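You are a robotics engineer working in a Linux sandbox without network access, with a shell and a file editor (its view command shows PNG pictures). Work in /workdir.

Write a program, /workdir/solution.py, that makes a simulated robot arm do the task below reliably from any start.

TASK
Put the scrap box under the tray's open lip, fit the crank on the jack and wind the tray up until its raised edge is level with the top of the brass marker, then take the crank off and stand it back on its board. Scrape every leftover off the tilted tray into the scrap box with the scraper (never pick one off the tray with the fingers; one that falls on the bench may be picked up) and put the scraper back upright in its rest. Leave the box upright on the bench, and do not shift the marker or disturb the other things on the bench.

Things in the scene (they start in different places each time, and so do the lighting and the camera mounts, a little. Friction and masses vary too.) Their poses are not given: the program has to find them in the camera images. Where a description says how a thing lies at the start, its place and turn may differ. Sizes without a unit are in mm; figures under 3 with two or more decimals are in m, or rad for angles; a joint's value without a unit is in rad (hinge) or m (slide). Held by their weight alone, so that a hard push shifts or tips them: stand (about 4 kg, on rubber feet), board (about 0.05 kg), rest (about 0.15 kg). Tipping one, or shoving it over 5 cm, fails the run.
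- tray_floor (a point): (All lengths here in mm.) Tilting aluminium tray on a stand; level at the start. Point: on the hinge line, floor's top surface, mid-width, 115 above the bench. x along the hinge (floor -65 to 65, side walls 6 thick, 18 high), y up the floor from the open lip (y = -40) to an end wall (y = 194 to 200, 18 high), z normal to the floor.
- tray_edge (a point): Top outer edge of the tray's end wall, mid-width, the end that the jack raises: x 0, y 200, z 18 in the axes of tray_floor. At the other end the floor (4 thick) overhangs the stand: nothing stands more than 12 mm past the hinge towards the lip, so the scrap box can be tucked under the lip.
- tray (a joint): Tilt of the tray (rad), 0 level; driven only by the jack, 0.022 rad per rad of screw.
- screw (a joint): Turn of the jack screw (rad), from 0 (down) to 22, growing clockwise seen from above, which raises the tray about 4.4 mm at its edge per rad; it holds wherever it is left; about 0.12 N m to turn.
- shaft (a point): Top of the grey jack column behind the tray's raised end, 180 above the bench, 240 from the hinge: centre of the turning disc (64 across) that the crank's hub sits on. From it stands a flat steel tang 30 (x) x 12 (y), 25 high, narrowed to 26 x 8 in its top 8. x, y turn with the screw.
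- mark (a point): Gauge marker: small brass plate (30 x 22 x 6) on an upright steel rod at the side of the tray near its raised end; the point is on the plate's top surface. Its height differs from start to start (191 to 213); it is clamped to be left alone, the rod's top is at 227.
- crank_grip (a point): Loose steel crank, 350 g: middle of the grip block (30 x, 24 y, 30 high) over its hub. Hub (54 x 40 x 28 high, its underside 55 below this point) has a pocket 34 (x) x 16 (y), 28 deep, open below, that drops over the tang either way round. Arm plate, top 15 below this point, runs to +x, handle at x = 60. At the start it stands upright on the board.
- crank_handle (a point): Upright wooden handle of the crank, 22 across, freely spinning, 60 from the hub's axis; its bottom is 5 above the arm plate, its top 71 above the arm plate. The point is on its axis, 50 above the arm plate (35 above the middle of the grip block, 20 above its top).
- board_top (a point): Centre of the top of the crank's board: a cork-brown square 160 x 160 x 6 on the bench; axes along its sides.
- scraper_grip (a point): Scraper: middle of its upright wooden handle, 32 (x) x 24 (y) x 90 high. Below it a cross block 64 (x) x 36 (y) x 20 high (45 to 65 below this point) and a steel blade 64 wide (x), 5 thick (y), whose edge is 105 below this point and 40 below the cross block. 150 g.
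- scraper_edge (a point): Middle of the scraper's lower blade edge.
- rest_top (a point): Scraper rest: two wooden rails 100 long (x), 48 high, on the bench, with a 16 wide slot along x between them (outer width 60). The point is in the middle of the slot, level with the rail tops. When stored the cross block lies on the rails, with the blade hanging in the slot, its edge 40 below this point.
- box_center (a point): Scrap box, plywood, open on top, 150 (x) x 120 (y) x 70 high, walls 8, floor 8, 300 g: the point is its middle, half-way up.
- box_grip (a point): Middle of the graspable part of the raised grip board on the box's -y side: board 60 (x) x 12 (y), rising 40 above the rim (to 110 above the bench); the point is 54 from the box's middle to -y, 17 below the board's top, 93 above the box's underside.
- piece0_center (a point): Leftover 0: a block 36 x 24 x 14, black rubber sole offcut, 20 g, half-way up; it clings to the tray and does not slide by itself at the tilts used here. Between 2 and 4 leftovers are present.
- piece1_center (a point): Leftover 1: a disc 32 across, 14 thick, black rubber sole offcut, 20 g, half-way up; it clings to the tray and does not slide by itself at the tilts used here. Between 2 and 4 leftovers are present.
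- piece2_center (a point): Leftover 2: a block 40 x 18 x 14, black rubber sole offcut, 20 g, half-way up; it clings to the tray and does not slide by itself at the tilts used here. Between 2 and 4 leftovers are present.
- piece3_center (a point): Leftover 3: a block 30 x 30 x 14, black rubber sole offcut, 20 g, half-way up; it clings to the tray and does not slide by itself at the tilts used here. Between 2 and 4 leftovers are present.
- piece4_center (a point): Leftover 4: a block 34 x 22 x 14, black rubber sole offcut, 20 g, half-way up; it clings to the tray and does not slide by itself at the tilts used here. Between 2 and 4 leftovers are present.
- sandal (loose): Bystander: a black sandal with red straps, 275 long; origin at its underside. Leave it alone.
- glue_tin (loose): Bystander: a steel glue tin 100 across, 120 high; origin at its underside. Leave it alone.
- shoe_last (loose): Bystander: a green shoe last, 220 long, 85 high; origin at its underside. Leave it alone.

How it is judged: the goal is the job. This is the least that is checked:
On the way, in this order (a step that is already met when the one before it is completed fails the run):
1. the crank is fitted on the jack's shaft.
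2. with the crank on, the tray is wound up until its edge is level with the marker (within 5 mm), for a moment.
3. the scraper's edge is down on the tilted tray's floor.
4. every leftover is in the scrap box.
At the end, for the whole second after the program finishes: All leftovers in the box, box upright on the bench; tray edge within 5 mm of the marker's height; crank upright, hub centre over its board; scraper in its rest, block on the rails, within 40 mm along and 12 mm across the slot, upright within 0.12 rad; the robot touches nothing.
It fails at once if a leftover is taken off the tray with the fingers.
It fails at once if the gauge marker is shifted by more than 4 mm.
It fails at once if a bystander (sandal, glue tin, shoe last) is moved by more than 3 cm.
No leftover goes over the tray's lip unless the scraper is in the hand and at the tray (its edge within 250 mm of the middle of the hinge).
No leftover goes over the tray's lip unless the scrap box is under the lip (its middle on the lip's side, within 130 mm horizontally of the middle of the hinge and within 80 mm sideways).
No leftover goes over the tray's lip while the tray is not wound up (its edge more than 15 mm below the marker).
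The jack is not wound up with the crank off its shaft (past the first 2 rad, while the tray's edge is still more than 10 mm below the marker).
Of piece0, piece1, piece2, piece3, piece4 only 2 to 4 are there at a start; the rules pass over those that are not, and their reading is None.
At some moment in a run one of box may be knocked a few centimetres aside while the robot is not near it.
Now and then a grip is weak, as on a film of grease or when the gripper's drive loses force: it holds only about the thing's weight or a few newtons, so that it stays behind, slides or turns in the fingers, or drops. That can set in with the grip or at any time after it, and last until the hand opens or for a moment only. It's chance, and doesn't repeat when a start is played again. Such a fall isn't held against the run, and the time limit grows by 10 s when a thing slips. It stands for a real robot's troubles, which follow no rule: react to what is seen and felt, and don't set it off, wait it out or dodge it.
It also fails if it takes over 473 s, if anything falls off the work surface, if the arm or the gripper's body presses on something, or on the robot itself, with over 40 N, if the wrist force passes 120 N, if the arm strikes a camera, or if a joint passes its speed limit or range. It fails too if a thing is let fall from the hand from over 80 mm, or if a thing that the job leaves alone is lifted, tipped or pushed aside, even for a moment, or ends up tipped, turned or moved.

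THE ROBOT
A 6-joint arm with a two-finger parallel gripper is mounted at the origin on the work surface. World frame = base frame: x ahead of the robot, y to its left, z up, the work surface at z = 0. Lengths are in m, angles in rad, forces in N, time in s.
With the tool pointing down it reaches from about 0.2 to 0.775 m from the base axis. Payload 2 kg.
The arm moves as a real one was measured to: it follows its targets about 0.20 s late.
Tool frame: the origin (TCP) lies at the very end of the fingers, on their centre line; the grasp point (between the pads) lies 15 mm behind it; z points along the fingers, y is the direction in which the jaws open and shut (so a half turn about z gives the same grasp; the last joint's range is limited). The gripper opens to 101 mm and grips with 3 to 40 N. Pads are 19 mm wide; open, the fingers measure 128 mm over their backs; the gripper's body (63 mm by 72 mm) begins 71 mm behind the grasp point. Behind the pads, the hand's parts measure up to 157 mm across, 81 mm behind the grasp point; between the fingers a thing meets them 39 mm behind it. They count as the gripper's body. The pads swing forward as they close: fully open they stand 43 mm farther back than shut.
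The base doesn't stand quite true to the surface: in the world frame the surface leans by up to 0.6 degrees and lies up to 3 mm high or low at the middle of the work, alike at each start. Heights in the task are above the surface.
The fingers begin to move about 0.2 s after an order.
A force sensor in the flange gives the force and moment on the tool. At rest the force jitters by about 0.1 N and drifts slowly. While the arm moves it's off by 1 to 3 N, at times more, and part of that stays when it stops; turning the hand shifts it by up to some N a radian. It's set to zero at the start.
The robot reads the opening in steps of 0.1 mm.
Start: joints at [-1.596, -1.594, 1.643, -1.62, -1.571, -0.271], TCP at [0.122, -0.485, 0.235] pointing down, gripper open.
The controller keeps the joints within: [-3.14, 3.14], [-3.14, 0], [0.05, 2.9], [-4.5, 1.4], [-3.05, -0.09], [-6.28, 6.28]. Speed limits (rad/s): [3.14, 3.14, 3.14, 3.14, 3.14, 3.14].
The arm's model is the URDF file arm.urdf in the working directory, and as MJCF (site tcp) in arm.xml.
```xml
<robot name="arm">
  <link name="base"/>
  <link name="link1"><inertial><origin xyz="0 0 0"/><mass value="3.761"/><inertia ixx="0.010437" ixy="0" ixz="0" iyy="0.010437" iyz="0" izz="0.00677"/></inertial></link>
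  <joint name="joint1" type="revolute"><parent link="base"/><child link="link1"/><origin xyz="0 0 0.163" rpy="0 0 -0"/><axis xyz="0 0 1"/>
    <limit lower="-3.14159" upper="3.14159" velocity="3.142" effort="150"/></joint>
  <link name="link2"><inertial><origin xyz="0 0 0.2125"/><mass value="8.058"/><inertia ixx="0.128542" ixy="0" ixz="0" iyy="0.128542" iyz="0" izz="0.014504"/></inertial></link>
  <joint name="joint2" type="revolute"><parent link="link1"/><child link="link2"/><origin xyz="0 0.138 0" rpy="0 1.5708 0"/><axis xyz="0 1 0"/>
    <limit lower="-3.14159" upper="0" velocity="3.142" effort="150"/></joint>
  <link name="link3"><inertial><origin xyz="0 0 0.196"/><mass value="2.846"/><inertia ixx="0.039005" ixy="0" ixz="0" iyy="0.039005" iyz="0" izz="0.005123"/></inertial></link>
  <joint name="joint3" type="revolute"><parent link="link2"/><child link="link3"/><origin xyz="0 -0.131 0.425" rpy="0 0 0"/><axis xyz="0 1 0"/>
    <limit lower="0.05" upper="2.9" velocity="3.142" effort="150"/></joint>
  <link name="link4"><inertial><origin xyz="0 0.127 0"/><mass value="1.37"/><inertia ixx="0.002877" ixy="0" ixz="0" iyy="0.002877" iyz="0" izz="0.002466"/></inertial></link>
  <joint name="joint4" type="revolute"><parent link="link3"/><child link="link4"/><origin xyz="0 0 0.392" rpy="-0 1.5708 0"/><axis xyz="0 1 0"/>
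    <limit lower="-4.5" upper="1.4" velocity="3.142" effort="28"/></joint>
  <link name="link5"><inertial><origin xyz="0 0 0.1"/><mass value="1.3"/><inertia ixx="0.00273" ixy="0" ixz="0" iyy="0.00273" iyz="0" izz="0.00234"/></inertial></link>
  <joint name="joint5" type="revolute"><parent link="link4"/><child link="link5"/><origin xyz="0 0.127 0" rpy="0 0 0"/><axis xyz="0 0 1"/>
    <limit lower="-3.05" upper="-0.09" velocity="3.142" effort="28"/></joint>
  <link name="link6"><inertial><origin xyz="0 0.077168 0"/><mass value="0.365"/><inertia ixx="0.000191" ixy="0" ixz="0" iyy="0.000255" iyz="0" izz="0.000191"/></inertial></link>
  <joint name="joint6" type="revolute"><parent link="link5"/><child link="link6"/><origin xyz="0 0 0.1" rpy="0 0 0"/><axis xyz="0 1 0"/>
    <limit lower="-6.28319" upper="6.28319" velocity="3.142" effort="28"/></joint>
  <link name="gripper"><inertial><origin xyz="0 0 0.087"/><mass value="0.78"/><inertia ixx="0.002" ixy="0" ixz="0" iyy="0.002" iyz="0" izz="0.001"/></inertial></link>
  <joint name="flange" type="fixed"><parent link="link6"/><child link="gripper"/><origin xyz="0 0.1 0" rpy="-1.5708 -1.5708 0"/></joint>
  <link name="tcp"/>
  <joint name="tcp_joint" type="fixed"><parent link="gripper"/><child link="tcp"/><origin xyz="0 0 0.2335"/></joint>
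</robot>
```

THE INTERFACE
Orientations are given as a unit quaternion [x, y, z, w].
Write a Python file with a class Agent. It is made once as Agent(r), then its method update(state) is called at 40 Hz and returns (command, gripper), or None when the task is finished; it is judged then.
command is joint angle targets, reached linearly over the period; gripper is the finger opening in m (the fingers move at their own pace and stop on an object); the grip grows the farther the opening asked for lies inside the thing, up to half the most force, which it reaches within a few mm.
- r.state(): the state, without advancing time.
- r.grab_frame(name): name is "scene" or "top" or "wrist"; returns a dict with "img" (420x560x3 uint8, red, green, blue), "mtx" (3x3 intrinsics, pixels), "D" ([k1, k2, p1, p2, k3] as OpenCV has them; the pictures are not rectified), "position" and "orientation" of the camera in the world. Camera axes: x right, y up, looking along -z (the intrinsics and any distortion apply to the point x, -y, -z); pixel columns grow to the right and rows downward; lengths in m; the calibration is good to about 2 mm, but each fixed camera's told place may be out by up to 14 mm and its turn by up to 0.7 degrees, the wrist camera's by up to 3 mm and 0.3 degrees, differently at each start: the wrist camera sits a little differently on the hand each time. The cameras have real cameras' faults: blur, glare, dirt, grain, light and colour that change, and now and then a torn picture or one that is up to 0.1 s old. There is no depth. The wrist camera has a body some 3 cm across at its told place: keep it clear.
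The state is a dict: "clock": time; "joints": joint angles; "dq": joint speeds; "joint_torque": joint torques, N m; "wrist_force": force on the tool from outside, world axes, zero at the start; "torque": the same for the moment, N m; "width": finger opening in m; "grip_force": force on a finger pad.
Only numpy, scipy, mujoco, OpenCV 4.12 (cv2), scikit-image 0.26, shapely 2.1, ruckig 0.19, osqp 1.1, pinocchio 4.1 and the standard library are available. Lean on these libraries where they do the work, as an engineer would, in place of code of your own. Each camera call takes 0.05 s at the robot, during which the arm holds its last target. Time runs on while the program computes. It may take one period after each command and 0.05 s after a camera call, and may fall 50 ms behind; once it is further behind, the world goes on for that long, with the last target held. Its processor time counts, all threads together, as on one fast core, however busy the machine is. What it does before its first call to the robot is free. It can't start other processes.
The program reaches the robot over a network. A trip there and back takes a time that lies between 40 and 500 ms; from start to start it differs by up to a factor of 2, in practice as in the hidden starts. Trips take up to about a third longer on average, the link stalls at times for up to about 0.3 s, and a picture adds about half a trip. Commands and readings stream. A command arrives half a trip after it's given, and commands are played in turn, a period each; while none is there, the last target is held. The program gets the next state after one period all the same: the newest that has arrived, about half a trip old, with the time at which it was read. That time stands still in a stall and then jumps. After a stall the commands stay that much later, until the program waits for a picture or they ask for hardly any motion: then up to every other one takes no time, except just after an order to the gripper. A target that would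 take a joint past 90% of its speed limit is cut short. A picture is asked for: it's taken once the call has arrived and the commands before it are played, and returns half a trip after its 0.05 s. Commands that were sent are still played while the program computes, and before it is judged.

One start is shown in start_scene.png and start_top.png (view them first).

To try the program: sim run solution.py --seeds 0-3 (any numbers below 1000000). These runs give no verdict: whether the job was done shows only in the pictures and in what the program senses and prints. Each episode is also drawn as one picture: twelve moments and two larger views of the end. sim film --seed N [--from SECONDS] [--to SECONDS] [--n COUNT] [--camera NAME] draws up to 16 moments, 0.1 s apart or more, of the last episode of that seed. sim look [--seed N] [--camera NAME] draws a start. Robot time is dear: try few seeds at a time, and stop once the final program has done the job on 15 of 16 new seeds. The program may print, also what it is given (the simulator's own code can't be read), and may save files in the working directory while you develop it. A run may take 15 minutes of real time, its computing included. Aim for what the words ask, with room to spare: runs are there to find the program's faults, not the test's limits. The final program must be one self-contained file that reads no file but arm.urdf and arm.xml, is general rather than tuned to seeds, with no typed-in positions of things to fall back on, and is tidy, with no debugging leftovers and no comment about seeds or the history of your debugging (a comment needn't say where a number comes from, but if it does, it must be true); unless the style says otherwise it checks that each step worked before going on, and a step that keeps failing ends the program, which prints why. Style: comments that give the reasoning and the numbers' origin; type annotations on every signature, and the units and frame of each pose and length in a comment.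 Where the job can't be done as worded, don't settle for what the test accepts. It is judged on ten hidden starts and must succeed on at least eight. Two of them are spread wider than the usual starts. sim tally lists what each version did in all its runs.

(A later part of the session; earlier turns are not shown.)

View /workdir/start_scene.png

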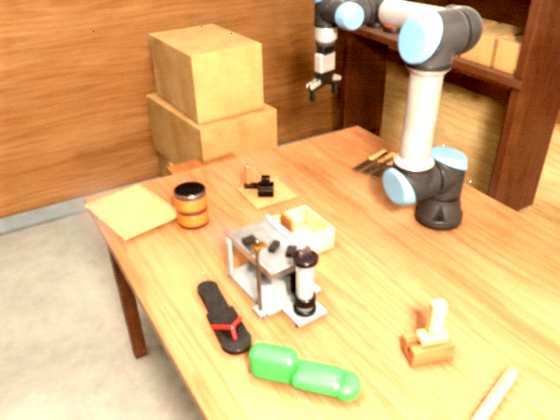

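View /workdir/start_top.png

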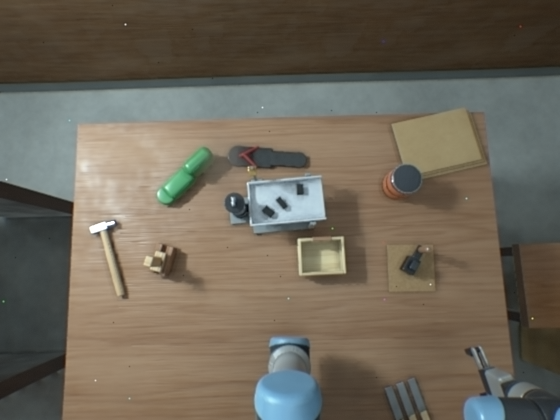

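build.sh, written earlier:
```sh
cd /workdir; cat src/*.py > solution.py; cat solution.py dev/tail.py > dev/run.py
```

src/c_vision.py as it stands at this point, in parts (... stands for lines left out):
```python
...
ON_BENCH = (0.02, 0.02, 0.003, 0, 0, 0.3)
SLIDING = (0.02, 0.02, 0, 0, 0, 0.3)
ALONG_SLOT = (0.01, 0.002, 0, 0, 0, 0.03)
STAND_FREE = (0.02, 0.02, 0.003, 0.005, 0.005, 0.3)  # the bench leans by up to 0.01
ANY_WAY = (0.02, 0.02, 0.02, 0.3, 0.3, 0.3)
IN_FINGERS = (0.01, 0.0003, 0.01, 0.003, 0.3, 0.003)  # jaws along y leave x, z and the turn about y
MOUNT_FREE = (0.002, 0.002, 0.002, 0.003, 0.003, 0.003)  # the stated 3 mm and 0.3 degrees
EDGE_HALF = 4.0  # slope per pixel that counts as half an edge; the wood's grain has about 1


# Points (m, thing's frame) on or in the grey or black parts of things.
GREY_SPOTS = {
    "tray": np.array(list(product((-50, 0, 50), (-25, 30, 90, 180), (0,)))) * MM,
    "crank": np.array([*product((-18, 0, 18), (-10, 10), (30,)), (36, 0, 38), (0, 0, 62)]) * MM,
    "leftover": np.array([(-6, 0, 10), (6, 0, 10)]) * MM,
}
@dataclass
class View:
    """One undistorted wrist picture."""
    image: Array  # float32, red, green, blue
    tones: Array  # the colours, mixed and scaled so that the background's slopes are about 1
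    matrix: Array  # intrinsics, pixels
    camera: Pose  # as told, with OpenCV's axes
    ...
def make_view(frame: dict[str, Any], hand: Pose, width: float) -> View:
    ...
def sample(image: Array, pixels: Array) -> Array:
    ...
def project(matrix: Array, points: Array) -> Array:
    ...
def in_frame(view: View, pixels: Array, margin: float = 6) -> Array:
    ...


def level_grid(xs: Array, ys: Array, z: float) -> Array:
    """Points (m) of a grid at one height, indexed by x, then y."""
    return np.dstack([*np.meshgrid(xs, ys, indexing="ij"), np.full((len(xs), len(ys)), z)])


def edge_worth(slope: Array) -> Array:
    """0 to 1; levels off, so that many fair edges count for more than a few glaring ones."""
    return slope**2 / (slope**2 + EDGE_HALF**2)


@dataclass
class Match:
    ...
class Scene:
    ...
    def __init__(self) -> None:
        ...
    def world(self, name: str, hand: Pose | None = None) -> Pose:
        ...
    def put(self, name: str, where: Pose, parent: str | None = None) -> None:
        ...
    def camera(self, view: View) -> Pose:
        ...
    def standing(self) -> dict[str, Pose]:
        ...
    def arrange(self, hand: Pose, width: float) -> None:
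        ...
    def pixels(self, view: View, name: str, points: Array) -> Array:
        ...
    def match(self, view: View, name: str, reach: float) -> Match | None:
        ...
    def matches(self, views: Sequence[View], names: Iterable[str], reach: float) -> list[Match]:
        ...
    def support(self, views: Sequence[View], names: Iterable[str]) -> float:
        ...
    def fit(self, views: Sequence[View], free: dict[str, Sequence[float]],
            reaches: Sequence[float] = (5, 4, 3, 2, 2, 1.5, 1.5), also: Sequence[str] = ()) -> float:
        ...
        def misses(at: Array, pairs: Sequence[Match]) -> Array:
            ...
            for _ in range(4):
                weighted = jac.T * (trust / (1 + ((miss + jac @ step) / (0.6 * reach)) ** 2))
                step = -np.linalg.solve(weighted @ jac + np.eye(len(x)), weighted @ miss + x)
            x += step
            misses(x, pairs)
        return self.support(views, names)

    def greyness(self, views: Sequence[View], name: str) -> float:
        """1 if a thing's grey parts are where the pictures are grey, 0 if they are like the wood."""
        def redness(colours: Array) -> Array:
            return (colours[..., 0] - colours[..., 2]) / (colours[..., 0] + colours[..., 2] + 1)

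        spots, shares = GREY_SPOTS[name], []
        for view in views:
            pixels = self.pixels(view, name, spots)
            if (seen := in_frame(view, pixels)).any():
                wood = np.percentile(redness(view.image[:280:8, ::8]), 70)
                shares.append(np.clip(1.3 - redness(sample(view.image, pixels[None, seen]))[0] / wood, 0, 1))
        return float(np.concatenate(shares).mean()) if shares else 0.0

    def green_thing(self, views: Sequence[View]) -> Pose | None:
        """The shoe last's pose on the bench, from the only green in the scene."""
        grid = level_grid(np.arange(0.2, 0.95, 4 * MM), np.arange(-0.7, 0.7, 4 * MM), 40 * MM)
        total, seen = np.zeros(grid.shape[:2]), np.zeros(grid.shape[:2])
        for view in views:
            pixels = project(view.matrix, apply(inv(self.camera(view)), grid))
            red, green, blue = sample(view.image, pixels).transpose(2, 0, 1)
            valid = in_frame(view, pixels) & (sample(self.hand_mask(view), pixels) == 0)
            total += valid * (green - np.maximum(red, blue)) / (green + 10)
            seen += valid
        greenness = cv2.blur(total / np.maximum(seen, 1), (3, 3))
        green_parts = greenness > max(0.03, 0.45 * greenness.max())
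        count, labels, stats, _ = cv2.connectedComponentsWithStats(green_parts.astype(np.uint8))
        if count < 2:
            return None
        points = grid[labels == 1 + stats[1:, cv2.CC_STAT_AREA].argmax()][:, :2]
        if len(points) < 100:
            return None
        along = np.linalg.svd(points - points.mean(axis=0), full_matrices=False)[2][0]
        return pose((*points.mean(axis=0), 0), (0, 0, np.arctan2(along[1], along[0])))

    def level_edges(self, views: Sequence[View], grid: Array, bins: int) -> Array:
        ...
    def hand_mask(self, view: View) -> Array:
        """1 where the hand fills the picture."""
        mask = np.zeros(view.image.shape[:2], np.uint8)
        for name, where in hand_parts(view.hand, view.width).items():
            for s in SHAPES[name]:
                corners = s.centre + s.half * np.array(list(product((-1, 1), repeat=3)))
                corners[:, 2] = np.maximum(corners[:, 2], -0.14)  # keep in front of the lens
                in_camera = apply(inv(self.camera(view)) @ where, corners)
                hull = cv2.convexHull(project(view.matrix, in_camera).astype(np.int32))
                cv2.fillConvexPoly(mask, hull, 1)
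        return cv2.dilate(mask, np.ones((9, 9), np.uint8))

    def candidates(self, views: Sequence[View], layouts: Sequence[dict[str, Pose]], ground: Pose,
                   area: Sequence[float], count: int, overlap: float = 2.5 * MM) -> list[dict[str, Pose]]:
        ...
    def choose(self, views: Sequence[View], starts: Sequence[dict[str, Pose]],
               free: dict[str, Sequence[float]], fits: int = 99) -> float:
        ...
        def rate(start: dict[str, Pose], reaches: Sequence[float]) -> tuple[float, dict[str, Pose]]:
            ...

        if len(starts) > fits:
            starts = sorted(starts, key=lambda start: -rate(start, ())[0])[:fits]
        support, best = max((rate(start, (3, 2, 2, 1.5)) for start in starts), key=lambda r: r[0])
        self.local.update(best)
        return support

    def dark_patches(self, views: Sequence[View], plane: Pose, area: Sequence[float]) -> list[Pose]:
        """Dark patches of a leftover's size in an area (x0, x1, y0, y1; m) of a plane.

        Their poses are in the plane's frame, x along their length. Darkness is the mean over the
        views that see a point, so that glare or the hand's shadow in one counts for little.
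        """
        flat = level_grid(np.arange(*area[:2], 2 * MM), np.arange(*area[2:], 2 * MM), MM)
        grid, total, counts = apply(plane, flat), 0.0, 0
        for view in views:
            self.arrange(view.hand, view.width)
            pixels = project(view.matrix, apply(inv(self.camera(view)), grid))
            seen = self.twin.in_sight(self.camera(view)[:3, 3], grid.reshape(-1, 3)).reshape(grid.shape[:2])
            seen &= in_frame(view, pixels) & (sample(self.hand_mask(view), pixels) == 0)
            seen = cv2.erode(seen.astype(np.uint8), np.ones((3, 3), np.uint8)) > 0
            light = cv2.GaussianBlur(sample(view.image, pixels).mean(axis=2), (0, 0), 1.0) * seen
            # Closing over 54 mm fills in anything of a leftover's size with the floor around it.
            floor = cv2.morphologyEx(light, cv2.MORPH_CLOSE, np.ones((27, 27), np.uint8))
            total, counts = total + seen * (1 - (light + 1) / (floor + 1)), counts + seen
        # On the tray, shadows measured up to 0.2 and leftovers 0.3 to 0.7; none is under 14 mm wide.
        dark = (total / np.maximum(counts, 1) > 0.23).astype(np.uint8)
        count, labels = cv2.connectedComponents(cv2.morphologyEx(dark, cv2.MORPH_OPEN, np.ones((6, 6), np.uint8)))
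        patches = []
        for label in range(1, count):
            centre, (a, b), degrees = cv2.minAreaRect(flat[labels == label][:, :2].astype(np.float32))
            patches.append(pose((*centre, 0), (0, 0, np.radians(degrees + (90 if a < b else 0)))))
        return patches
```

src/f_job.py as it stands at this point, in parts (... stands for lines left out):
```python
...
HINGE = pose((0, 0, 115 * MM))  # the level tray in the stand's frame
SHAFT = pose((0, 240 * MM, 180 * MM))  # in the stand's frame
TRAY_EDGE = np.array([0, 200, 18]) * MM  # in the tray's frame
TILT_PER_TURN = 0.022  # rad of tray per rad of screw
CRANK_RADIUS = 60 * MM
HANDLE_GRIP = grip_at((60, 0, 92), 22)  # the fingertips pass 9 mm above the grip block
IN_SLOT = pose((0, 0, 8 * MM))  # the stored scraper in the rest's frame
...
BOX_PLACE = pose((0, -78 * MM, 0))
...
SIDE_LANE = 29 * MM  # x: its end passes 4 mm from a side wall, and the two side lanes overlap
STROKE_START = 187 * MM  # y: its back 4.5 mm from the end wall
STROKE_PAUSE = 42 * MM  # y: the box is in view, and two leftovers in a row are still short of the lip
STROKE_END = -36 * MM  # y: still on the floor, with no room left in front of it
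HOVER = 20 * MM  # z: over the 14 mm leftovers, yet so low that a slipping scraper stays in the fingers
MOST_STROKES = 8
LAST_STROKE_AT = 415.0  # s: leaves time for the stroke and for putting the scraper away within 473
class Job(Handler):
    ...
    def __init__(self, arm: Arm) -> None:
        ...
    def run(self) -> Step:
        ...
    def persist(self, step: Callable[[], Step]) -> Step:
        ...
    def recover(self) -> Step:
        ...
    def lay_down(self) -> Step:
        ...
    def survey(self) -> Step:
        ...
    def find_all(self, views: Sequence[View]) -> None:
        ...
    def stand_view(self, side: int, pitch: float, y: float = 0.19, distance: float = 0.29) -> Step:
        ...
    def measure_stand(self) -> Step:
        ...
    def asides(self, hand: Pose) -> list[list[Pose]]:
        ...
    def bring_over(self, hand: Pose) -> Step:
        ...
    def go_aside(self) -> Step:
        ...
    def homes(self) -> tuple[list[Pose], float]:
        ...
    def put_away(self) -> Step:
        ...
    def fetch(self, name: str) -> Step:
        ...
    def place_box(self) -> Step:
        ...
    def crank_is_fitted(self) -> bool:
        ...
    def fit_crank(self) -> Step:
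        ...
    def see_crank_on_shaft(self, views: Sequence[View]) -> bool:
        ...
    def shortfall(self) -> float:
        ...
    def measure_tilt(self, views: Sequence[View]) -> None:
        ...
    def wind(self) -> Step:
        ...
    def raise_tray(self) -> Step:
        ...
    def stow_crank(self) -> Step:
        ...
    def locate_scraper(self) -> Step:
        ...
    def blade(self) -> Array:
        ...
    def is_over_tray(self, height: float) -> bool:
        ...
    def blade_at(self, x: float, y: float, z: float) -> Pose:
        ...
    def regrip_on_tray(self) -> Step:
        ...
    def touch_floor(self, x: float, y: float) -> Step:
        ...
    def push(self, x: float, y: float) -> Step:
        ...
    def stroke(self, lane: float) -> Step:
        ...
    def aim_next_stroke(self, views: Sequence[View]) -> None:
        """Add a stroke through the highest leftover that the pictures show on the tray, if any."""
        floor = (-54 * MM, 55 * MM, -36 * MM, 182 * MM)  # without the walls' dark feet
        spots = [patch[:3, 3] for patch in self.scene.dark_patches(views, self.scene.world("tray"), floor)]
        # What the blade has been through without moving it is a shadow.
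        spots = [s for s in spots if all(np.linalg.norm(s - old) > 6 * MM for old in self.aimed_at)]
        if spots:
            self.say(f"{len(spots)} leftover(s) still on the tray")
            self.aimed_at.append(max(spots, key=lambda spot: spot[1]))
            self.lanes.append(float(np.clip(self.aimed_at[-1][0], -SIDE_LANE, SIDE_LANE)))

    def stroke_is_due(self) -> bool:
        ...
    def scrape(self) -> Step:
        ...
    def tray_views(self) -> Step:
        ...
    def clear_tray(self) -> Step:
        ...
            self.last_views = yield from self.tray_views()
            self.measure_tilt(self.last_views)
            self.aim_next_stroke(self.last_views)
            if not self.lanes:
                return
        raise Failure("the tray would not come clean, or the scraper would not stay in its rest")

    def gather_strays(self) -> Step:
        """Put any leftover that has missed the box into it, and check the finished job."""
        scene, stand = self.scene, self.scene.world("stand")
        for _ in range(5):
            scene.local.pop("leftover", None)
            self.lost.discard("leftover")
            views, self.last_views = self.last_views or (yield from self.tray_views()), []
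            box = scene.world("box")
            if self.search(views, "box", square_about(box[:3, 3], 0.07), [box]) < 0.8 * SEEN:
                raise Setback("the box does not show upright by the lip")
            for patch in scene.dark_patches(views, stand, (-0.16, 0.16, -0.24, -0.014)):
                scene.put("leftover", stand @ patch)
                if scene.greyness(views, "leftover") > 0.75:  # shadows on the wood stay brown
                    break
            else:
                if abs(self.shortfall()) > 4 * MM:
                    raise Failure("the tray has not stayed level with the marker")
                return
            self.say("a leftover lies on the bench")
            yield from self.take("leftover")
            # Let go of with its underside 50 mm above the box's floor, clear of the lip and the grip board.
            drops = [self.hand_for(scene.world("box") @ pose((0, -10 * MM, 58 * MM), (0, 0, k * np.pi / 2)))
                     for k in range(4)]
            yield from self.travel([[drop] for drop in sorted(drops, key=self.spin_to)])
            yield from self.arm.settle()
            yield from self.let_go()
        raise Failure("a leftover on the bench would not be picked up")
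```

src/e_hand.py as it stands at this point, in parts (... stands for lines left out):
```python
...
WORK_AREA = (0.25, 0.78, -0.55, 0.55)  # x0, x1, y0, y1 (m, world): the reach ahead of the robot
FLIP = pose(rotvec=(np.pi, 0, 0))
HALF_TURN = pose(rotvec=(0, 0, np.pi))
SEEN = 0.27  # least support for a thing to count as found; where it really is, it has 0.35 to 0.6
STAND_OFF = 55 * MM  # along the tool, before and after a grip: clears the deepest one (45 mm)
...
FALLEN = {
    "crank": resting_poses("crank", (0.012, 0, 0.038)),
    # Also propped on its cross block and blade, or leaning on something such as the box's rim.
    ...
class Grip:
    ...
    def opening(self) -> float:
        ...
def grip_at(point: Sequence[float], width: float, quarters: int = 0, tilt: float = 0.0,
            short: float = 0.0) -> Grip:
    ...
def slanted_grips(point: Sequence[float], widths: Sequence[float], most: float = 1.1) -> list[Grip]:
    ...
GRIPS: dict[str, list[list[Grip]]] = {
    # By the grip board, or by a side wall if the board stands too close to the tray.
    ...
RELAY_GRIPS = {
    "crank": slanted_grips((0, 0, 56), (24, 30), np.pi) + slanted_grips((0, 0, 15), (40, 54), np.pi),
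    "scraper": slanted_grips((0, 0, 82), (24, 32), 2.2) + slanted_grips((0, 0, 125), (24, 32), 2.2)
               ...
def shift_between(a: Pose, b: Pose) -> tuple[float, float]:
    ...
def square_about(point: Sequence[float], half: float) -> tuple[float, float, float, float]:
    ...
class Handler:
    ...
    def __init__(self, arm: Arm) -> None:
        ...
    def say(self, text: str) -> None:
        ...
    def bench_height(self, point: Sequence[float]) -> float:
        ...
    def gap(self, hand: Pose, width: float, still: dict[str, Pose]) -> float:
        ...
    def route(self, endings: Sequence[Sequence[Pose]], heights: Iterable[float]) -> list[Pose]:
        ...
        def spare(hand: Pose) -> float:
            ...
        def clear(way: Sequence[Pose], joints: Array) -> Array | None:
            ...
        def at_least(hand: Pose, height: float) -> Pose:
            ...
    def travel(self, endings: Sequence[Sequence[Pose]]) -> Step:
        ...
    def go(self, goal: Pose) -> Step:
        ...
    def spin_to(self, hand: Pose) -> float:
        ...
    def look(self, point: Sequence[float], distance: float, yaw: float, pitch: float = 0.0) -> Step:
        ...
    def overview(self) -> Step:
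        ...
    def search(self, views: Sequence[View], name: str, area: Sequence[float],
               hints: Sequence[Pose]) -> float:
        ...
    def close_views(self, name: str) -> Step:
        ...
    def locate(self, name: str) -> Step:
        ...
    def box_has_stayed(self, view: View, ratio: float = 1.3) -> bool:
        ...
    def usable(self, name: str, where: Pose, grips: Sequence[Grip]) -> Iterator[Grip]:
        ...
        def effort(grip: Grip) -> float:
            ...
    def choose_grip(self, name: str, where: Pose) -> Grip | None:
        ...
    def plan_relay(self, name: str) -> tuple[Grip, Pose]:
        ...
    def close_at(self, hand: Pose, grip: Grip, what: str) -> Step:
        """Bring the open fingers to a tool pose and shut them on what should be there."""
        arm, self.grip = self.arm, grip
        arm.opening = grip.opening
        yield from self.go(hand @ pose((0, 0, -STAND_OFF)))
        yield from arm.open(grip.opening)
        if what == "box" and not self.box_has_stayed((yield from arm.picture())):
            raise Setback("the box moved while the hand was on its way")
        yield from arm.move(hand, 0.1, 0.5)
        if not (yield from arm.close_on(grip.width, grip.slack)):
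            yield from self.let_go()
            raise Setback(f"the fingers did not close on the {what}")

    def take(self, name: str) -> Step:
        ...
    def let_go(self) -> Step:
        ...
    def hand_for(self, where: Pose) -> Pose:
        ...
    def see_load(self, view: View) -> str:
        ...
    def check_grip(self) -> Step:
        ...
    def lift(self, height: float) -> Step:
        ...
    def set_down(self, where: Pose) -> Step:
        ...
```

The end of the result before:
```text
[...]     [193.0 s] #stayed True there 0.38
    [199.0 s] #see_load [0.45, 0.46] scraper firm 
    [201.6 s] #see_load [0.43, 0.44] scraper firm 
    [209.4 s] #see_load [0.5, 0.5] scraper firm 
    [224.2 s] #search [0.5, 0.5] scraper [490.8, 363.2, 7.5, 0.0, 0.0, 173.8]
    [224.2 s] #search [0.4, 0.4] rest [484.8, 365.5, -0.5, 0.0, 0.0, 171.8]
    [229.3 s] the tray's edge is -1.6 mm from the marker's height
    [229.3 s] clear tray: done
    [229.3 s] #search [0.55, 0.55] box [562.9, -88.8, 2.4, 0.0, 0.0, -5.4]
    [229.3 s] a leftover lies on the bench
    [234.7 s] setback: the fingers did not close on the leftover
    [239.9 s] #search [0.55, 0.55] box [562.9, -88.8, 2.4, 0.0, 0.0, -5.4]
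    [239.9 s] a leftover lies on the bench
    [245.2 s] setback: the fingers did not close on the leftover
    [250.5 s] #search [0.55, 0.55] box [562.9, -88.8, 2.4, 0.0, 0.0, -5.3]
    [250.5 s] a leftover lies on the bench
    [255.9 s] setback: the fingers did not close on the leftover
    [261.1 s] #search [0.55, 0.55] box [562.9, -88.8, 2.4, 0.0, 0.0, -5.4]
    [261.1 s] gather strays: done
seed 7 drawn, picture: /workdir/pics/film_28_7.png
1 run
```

```bash
cd /workdir && sed -n 78,165p src/e_hand.py; cat dev/rec.py; sim tally | tail -30
```

View /workdir/pics/film_28_7.png

```text
def square_about(point: Sequence[float], half: float) -> tuple[float, float, float, float]:
    """x0, x1, y0, y1 (m) of a square."""
    return point[0] - half, point[0] + half, point[1] - half, point[1] + half


class Handler:
    """Looking, getting about, gripping and setting down: what all parts of the job share."""

    def __init__(self, arm: Arm) -> None:
        self.arm, self.scene = arm, Scene()
        self.gripped: set[str] = set()  # things that have been in the hand
        self.held: str | None = None
        self.grip: Grip = GRIPS["box"][0][0]  # the one last used
        self.picked_from: Pose = np.eye(4)  # where the thing last gripped stood
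        self.lost: set[str] = set()  # things that may lie anyhow, near where they were last known

    def say(self, text: str) -> None:
        print(f"[{self.arm.state['clock']:5.1f} s] {text}")

    def bench_height(self, point: Sequence[float]) -> float:
        """The bench's height (m, world) under a point. The stand, measured best, gives its plane."""
        stand = self.scene.world("stand")
        return float(stand[2, 3] - stand[:2, 2] @ (np.array(point[:2]) - stand[:2, 3]))

    # ------------------------------------------------------------------------ getting about

    def gap(self, hand: Pose, width: float, still: dict[str, Pose]) -> float:
        """Clearance (m) of the hand, at an opening (m), and its load from things and the bench."""
        moving = hand_parts(hand, width) | {"wrist": hand}
        if self.held:
            moving[self.held] = hand @ self.scene.local[self.held]
        lowest = min((PROBES[n] @ at[2, :3]).min() + at[2, 3] for n, at in moving.items())
        return min(clearance(moving, still), lowest - self.bench_height(hand[:3, 3]))

    def route(self, endings: Sequence[Sequence[Pose]], heights: Iterable[float]) -> list[Pose]:
        """Tool poses that lead clear of everything to one of the endings, and through it.

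        The way rises to a height (m, of the TCP), crosses there, directly or round one corner,
        and comes down. The first height that works is taken, so a load travels as low as it can.
        """
        arm, still, margin = self.arm, self.scene.standing(), 12 * MM
        width = arm.held_width or arm.opening
        start, goal = arm.hand, endings[0][-1]
        ends = [(start[:3, 3], self.gap(start, width, still)),
                (goal[:3, 3], max(2 * MM, self.gap(goal, width, still)))]

        def spare(hand: Pose) -> float:
            """Room (m) beyond the margin. From a tight start or goal the margin grows slowly."""
            need = min(margin, *(g - 1.5 * MM + 0.04 * np.linalg.norm(hand[:3, 3] - p) for p, g in ends))
            return self.gap(hand, width, still) - need

        def clear(way: Sequence[Pose], joints: Array) -> Array | None:
            """The joint angles at the end of the way, or None if it is blocked."""
            for here, there in zip(way, way[1:]):
                path, share = arm.line(here, there, joints), 0.0
                while share < 1:
                    if (room := spare(path(share))) < 0:
                        return None
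                    share += (room + 6 * MM) / max(path.sweep, MM)
                try:
                    joints = arm.trace(path, joints, 6)[-1]
                except Unreachable:
                    return None
            return joints

        def at_least(hand: Pose, height: float) -> Pose:
            return raised(hand, max(0.0, height - hand[2, 3]))

        for height in heights:
            top = at_least(start, height)
            if (joints := clear([start, top], arm.joints)) is None:
                continue
            tails = [[at_least(e[0], height), *e] for e in endings]
            tails = [tail for tail in tails if all(spare(p) >= 0 for p in tail)]
            ways = [[top, *tail] for tail in tails]
            # Corners lie on the robot's side of the direct way, where the bench is freest.
            for back, tail, share, turned in product((0.04, 0.08, 0.13), tails[:4] if self.held else (),
                                                     (0.5, 0.0, 1.0), (0.5, 0.0, 1.0)):
                direct = arm.line(top, tail[0], joints)
                corner = direct(turned)
                corner[:3, 3] = direct(share)[:3, 3] - (back, 0, 0)
                ways.append([top, corner, *tail])
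            for way in ways:
                if spare(way[1]) >= 0 and clear(way, joints) is not None:
                    return way
        raise Unreachable(f"no clear way to {np.round(goal[:3, 3], 3)}")

    def travel(self, endings: Sequence[Sequence[Pose]]) -> Step:
import pickle,sys,time,glob,os
os.chdir('/workdir')
exec(compile(open('solution.py').read(),'solution.py','exec'))
sys.path.insert(0,'dev');from mont import mont
_v=open('dev/vis.py').read();exec(_v[_v.index('np.set_print'):])
def load(k):
    F=[];L=[];E=None
    with open(f'dev/rec/{k}.pkl','rb') as fh:
        while True:
            try:t,x=pickle.load(fh)
            except Exception:break
            if t=='frame':F.append(x)
            elif t=='log':L.append(x)
            else:E=x
    for i,f in enumerate(F):
        f['view']=make_view(f,f['hand'],f['width']);f['after']=F[i+1] if i+1<len(F) else (E or f)
    return F,np.vstack(L)
def scene_of(f,sc=Scene()):
    sc.local=dict(f['local']);sc.parent=dict(f['parent']);return sc
def plot(L,t0,t1,out='dev/p.png'):
    L=L[(L[:,0]>=t0)&(L[:,0]<=t1)];P=np.array([FK(q)[:3,3] for q in L[:,1:7]])*1e3;C=np.array([FK(q)[:3,3] for q in L[:,15:21]])*1e3
    rows=[('F',L[:,7:10]-L[0,7:10]),('M',L[:,10:13]-L[0,10:13]),('z meas,cmd',np.c_[P[:,2],C[:,2]]),('xy',P[:,:2]-P[0,:2]),('w,grip',np.c_[L[:,13]*1e3,L[:,14]])]
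    I=np.full((len(rows)*220,1600,3),255,np.uint8)
    for k,(n,Y) in enumerate(rows):
        lo,hi=Y.min(),Y.max()+1e-9
        for v in np.linspace(lo,hi,5):
            y=int(k*220+205-(v-lo)/(hi-lo)*190);cv2.line(I,(60,y),(1600,y),(220,220,220));cv2.putText(I,f'{v:.2f}',(0,y),0,.4,(0,0,0))
        cv2.putText(I,n,(70,k*220+12),0,.5,(0,0,0))
        for j in range(Y.shape[1]):cv2.polylines(I,[np.c_[60+(L[:,0]-t0)/(t1-t0)*1530,k*220+205-(Y[:,j]-lo)/(hi-lo)*190].astype(np.int32)],False,[(0,0,255),(0,160,0),(255,0,0)][j])
    for t in np.arange(np.ceil(t0),t1,max(1,int((t1-t0)/25))):x=int(60+(t-t0)/(t1-t0)*1530);cv2.putText(I,f'{t:.0f}',(x,1095),0,.4,(0,0,0));cv2.line(I,(x,0),(x,1085),(235,235,235))
    cv2.imwrite(out,I)
if __name__=='__main__' and len(sys.argv)>2 and sys.argv[0].endswith('rec.py'):
    F,L=load(sys.argv[1])
    if sys.argv[2]=='plot':plot(L,float(sys.argv[3]),float(sys.argv[4]))
    else:
        t0,t1=float(sys.argv[2]),float(sys.argv[3]);out=[]
        for f in F:
            if t0<=f['t']<=t1:
                sc=scene_of(f['after'] if len(sys.argv)<5 else f);I=overlay(sc,f['view'],[n for n in sc.local if n in SHAPES and n not in('base',)],1.15);cv2.putText(I,f"{f['t']:.1f}",(5,20),0,.7,(255,0,0),2);out.append(I)
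        mont(out,'dev/m.png',3)
versions 1-1: 1 runs
version 2, dev/p1.py: 1 runs, on seeds 0; peak wrist force 178 N, highest fall 0 mm, largest shift of a thing to be left alone 1 mm
version 3, dev/p1.py: 1 runs, on seeds 0; peak wrist force 2 N, highest fall 0 mm, largest shift of a thing to be left alone 0 mm
version 4, dev/run.py: 1 runs, on seeds 1; peak wrist force 19 N, highest fall 0 mm, largest shift of a thing to be left alone 0 mm
version 5, dev/sv.py: 12 runs, on seeds 9-20; peak wrist force 2 N, highest fall 0 mm, largest shift of a thing to be left alone 0 mm
version 6, dev/run.py: 1 runs, on seeds 1; peak wrist force 26 N, highest fall 0 mm, largest shift of a thing to be left alone 0 mm
version 7, dev/run.py: 2 runs, on seeds 2-3; peak wrist force 28 N, highest fall 0 mm, largest shift of a thing to be left alone 0 mm
version 8, dev/run.py: 2 runs, on seeds 2-3; peak wrist force 36 N, highest fall 69 mm, largest shift of a thing to be left alone 0 mm
version 9, dev/spill_b.py: 1 runs, on seeds 5; peak wrist force 53 N, highest fall 15 mm, largest shift of a thing to be left alone 0 mm
version 10, dev/spill_a.py: 1 runs, on seeds 4; peak wrist force 31 N, highest fall 24 mm, largest shift of a thing to be left alone 0 mm
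version 11, dev/spill_b.py: 1 runs, on seeds 5; peak wrist force 27 N, highest fall 15 mm, largest shift of a thing to be left alone 0 mm
version 12, dev/spill_a.py: 1 runs, on seeds 4; peak wrist force 40 N, highest fall 24 mm, largest shift of a thing to be left alone 0 mm
version 13, dev/run.py: 3 runs, on seeds 6-8; peak wrist force 57 N, highest fall 62 mm, largest shift of a thing to be left alone 5 mm
The program as it stands hasn't run.
```

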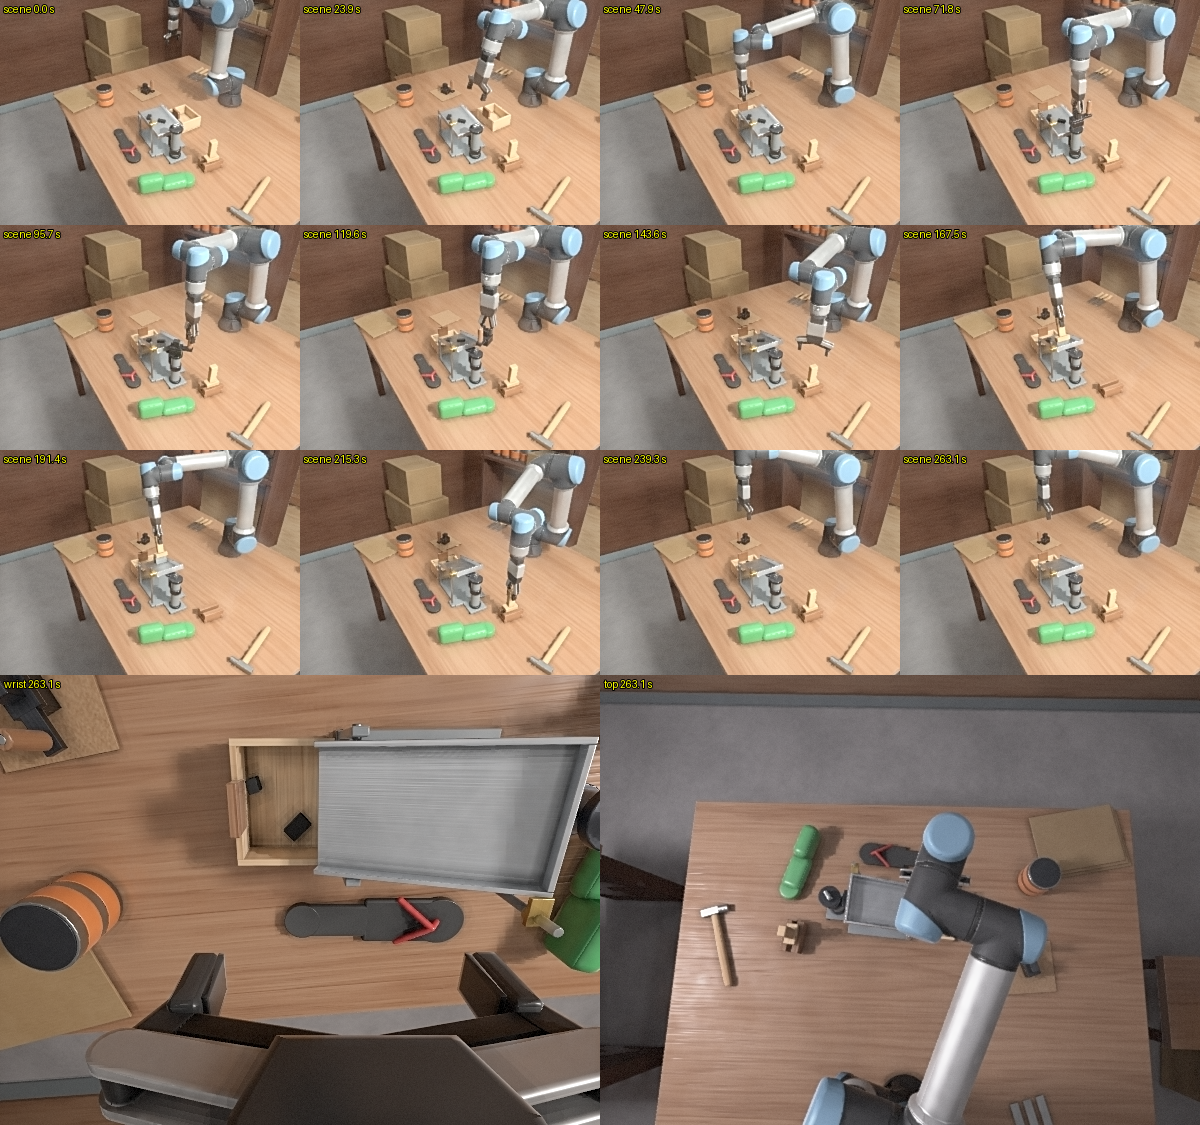

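```bash
cd /workdir && cat > /tmp/t.py <<'E'
exec(open('dev/rec.py').read())
F,L=load('d4787c')
fs=[f for f in F if 225<f['t']<230]
sc=scene_of(fs[-1]['after']); sc.local.pop('leftover',None)
st=sc.world('stand')
for p in sc.dark_patches([f['view'] for f in fs],st,(-.16,.16,-.24,-.014)): print(p[:2,3]*1e3)
out=[]
for k in ('858342','d4787c','7e85f9'):
    F,L=load(k)
    for f in F[-2:]: out.append(cv2.cvtColor(f['img'],cv2.COLOR_RGB2BGR))
cv2.imwrite('dev/m.png',np.vstack([np.hstack(out[i:i+2]) for i in (0,2,4)]))
E
python /tmp/t.py; grep -n "edge is" dev/log_[678].txt; ls dev/rec
```

View /workdir/dev/m.png

```text
[156. -39.]
dev/log_6.txt:19:    [ 99.8 s] the tray's edge is -0.5 mm from the marker's height
dev/log_6.txt:45:    [212.2 s] the tray's edge is -1.9 mm from the marker's height
dev/log_7.txt:19:    [104.3 s] the tray's edge is -0.6 mm from the marker's height
dev/log_7.txt:45:    [229.3 s] the tray's edge is -1.6 mm from the marker's height
dev/log_8.txt:24:    [131.9 s] the tray's edge is +0.4 mm from the marker's height
dev/log_8.txt:52:    [259.4 s] the tray's edge is -0.3 mm from the marker's height
0fa5f9.pkl
13d1fb.pkl
22e6b0.pkl
2603af.pkl
27491b.pkl
27c509.pkl
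2cc095.pkl
390f7b.pkl
3c5cdc.pkl
470cd6.pkl
4dfd5d.pkl
5891d5.pkl
68927e.pkl
7e85f9.pkl
858342.pkl
a52330.pkl
ad0872.pkl
b552c8.pkl
be9e73.pkl
c30ed0.pkl
c3f2eb.pkl
c63f65.pkl
d4787c.pkl
d4905b.pkl
fe7bb2.pkl
```

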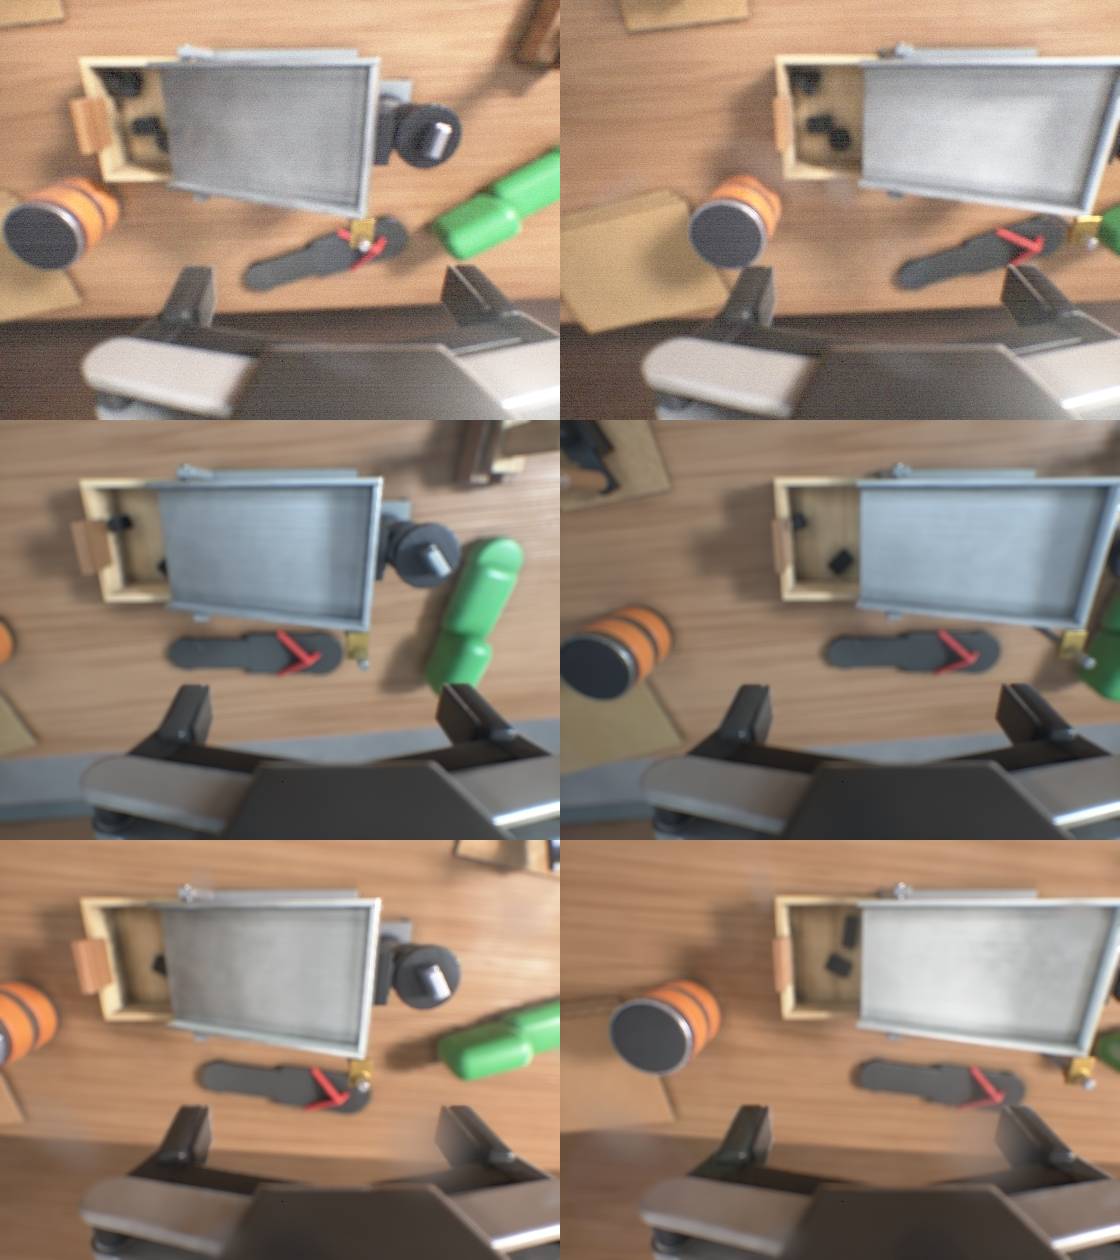

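```bash
cd /workdir && python - <<'E'
import re
p='src/c_vision.py'; s=open(p).read()
i=s.index("    def dark_patches(")
s=s[:i]+'''    def plan_view(self, view: View, grid: Array) -> tuple[Array, Array]:
        """The colours at a grid of points (m, world), and where nothing known is in the way."""
        self.arrange(view.hand, view.width)
        pixels = project(view.matrix, apply(inv(self.camera(view)), grid))
        seen = self.twin.in_sight(self.camera(view)[:3, 3], grid.reshape(-1, 3)).reshape(grid.shape[:2])
        seen &= in_frame(view, pixels) & (sample(self.hand_mask(view), pixels) == 0)
        return sample(view.image, pixels), cv2.erode(seen.astype(np.uint8), square(3)) > 0

    def dark_patches(self, views: Sequence[View], plane: Pose, area: Sequence[float]) -> list[Array]:
        """Middles (m, plane's frame) of small dark patches in an area (x0, x1, y0, y1; m) of a plane.

        Darkness is the mean over the views that see a point, so that glare or the hand's shadow
        in one counts for little.
        """
        flat = level_grid(np.arange(*area[:2], 2 * MM), np.arange(*area[2:], 2 * MM), MM)
        total, counts = 0.0, 0
        for view in views:
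            colours, seen = self.plan_view(view, apply(plane, flat))
            light = cv2.GaussianBlur(colours.mean(axis=2), (0, 0), 1.0) * seen
            # Closing over 54 mm fills in anything of a leftover's size with the floor around it.
            floor = cv2.morphologyEx(light, cv2.MORPH_CLOSE, square(27))
            total, counts = total + seen * (1 - (light + 1) / (floor + 1)), counts + seen
        # On the tray, shadows measured up to 0.2 and leftovers 0.3 to 0.7; none is under 14 mm wide.
        dark = (total / np.maximum(counts, 1) > 0.23).astype(np.uint8)
        count, labels = cv2.connectedComponents(cv2.morphologyEx(dark, cv2.MORPH_OPEN, square(6)))
        return [flat[labels == label].mean(axis=0) for label in range(1, count)]

    def black_bits(self, views: Sequence[View], bench: Pose, area: Sequence[float]) -> list[Pose]:
        """Black things of a leftover's size in an area (x0, x1, y0, y1; m, bench's frame).

        Their poses are in the world, x along their length. The sandal is black too, so the search
        runs 90 mm past the area and across gaps such as its straps, and judges each thing whole.
        """
        cell, beyond = 3 * MM, 90 * MM
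        xs, ys = (np.arange(lo - beyond, hi + beyond, cell) for lo, hi in (area[:2], area[2:]))
        flat, total, counts = level_grid(xs, ys, 10 * MM), 0, 0
        for view in views:
            colours, seen = self.plan_view(view, apply(bench, flat))
            light = colours.mean(axis=2)
            # Shadows on the wood are dark too, but stay brown.
            black = (grey_share(view, colours) > 0.7) & (light < 0.7 * np.median(light[seen]))
            total, counts = total + seen * black, counts + seen
        black = cv2.morphologyEx((2 * total > counts).astype(np.uint8), cv2.MORPH_OPEN, square(4))
        count, labels = cv2.connectedComponents(cv2.dilate(black, square(9)))
        bits = []
        for label in range(1, count):
            points = flat[(labels == label) & (black > 0)][:, :2].astype(np.float32)
            (x, y), (a, b), degrees = cv2.minAreaRect(points)
            if max(a, b) < 52 * MM and area[0] < x < area[1] and area[2] < y < area[3]:
                bits.append(bench @ pose((x, y, 0), (0, 0, np.radians(degrees + (90 if a < b else 0)))))
        return bits
'''
a=s.index("    def greyness("); b=s.index("    def green_thing(")
s=s[:a]+'''    def greyness(self, views: Sequence[View], name: str) -> float:
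        """1 if a thing's grey parts are where the pictures are grey, 0 if they are like the wood."""
        shares = []
        for view in views:
            pixels = self.pixels(view, name, GREY_SPOTS[name])
            if (seen := in_frame(view, pixels)).any():
                shares.append(grey_share(view, sample(view.image, pixels[None, seen]))[0])
        return float(np.concatenate(shares).mean()) if shares else 0.0

'''+s[b:]
s=s.replace('''def edge_worth(''','''def square(cells: int) -> Array:
    return np.ones((cells, cells), np.uint8)


def grey_share(view: View, colours: Array) -> Array:
    """1 for colours without any of the redness that the wood has in a view, 0 for ample redness."""
    def redness(rgb: Array) -> Array:
        return (rgb[..., 0] - rgb[..., 2]) / (rgb[..., 0] + rgb[..., 2] + 1)

    wood = np.percentile(redness(view.image[:len(view.image) * 2 // 3:8, ::8]), 70)  # above the hand
    return np.clip(1.3 - redness(colours) / wood, 0, 1)


def edge_worth(''')
s=s.replace('''    "leftover": np.array([(-6, 0, 10), (6, 0, 10)]) * MM,
}
''','''}


''').replace("1\n\n\n# Points (m, thing's frame) on or in","1\n# Points (m, thing's frame) on or in").replace("np.ones((9, 9), np.uint8))","square(9))")
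open(p,'w').write(s)

p='src/f_job.py'; s=open(p).read()
s=s.replace('''[patch[:3, 3] for patch in self.scene.dark_patches(views, self.scene.world("tray"), floor)]''','''self.scene.dark_patches(views, self.scene.world("tray"), floor)''')
a=s.index("    def gather_strays(")
s=s[:a]+'''    def find_stray(self, views: Sequence[View]) -> Step:
        """The pose of a leftover on the bench around the box, borne out from close by; or None."""
        scene, stand = self.scene, self.scene.world("stand")
        for bit in scene.black_bits(views, stand, (-0.19, 0.19, -0.26, 0.06)):
            # From the side away from the box, whose wall would hide it.
            away = bit[:2, 3] - scene.world("box")[:2, 3]
            close = yield from self.look(bit[:3, 3], 0.33, np.arctan2(away[1], away[0]))
            if again := scene.black_bits([close], stand, square_about(apply(inv(stand), bit[:3, 3]), 15 * MM)):
                return again[0]
        return None

    def gather_strays(self) -> Step:
        """Put any leftover that has missed the box into it, and check the finished job."""
        scene = self.scene
        for _ in range(5):
            scene.local.pop("leftover", None)
            self.lost.discard("leftover")
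            views, self.last_views = self.last_views or (yield from self.tray_views()), []
            box = scene.world("box")
            if self.search(views, "box", square_about(box[:3, 3], 0.07), [box]) < 0.8 * SEEN:
                raise Setback("the box does not show upright by the lip")
            if (stray := (yield from self.find_stray(views))) is None:
                if abs(self.shortfall()) > 4 * MM:
                    raise Failure("the tray has not stayed level with the marker")
                return
            self.say("a leftover lies on the bench")
            scene.put("leftover", stray)
            yield from self.take("leftover")
            # Let go of with its underside 50 mm above the box's floor, clear of the lip and the grip board.
            drops = [self.hand_for(scene.world("box") @ pose((0, -10 * MM, 58 * MM), (0, 0, k * np.pi / 2)))
                     for k in range(4)]
            yield from self.travel([[drop] for drop in sorted(drops, key=self.spin_to)])
            yield from self.arm.settle()
            yield from self.let_go()
        raise Failure("a leftover on the bench would not be picked up")
'''
open(p,'w').write(s)

p='src/e_hand.py'; s=open(p).read()
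s=s.replace('''        yield from arm.move(hand, 0.1, 0.5)
        if not (yield from arm.close_on(grip.width, grip.slack)):
''','''        blocked = False
        if what == "leftover":  # its shape and what lies around it are known only roughly
            yield from arm.move(hand @ pose((0, 0, -20 * MM)), 0.1, 0.5)
            blocked = yield from arm.feel(hand, 0.008, 5.0)
        else:
            yield from arm.move(hand, 0.1, 0.5)
        if blocked or not (yield from arm.close_on(grip.width, grip.slack)):
''')
open(p,'w').write(s)
E
sh dev/build.sh
cat > /tmp/t.py <<'E'
exec(open('dev/rec.py').read())
for k in [os.path.basename(x)[:6] for x in glob.glob('dev/rec/*.pkl')]:
    F,L=load(k)
    if L[-1,0]<150: continue
    fs=F[-2:]
    sc=scene_of(fs[-1]['after']); sc.local.pop('leftover',None)
    if 'marker' not in sc.local: continue
    st=sc.world('stand'); V=[f['view'] for f in fs]
    t=time.time(); b=sc.black_bits(V,st,(-.19,.19,-.26,.06)); t=time.time()-t
    box=sc.local.pop('box')
    b2=sc.black_bits(V[1:],st,(-.19,.19,-.26,.06))
    print(k,L[-1,0],t,[np.round((inv(st)@p)[:2,3]*1e3) for p in b],'without box:',[np.round((inv(st)@p)[:2,3]*1e3) for p in b2])
E
python /tmp/t.py
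```

```text
27491b 264.8917 0.038190603256225586 [array([ 10., -88.])] without box: [array([  8., -86.])]
13d1fb 257.125 0.04898333549499512 [] without box: []
d4787c 261.3833 0.030965328216552734 [array([ -21., -117.]), array([ 41., -56.])] without box: [array([ -18., -116.]), array([ 41., -56.])]
a52330 243.075 0.02515125274658203 [] without box: []
7e85f9 259.9917 0.04898428916931152 [] without box: []
5891d5 471.8167 0.04167580604553223 [array([-31., -58.])] without box: []
ad0872 207.575 0.031940460205078125 [] without box: []
4dfd5d 177.4083 0.030161142349243164 [] without box: []
858342 212.6667 0.02586674690246582 [array([ -43., -107.])] without box: [array([ -42., -107.])]
numpy/_core/fromnumeric.py:3860: RuntimeWarning: Mean of empty slice.
  return _methods._mean(a, axis=axis, dtype=dtype,
numpy/_core/_methods.py:144: RuntimeWarning: invalid value encountered in divide
  ret = ret.dtype.type(ret / rcount)
```

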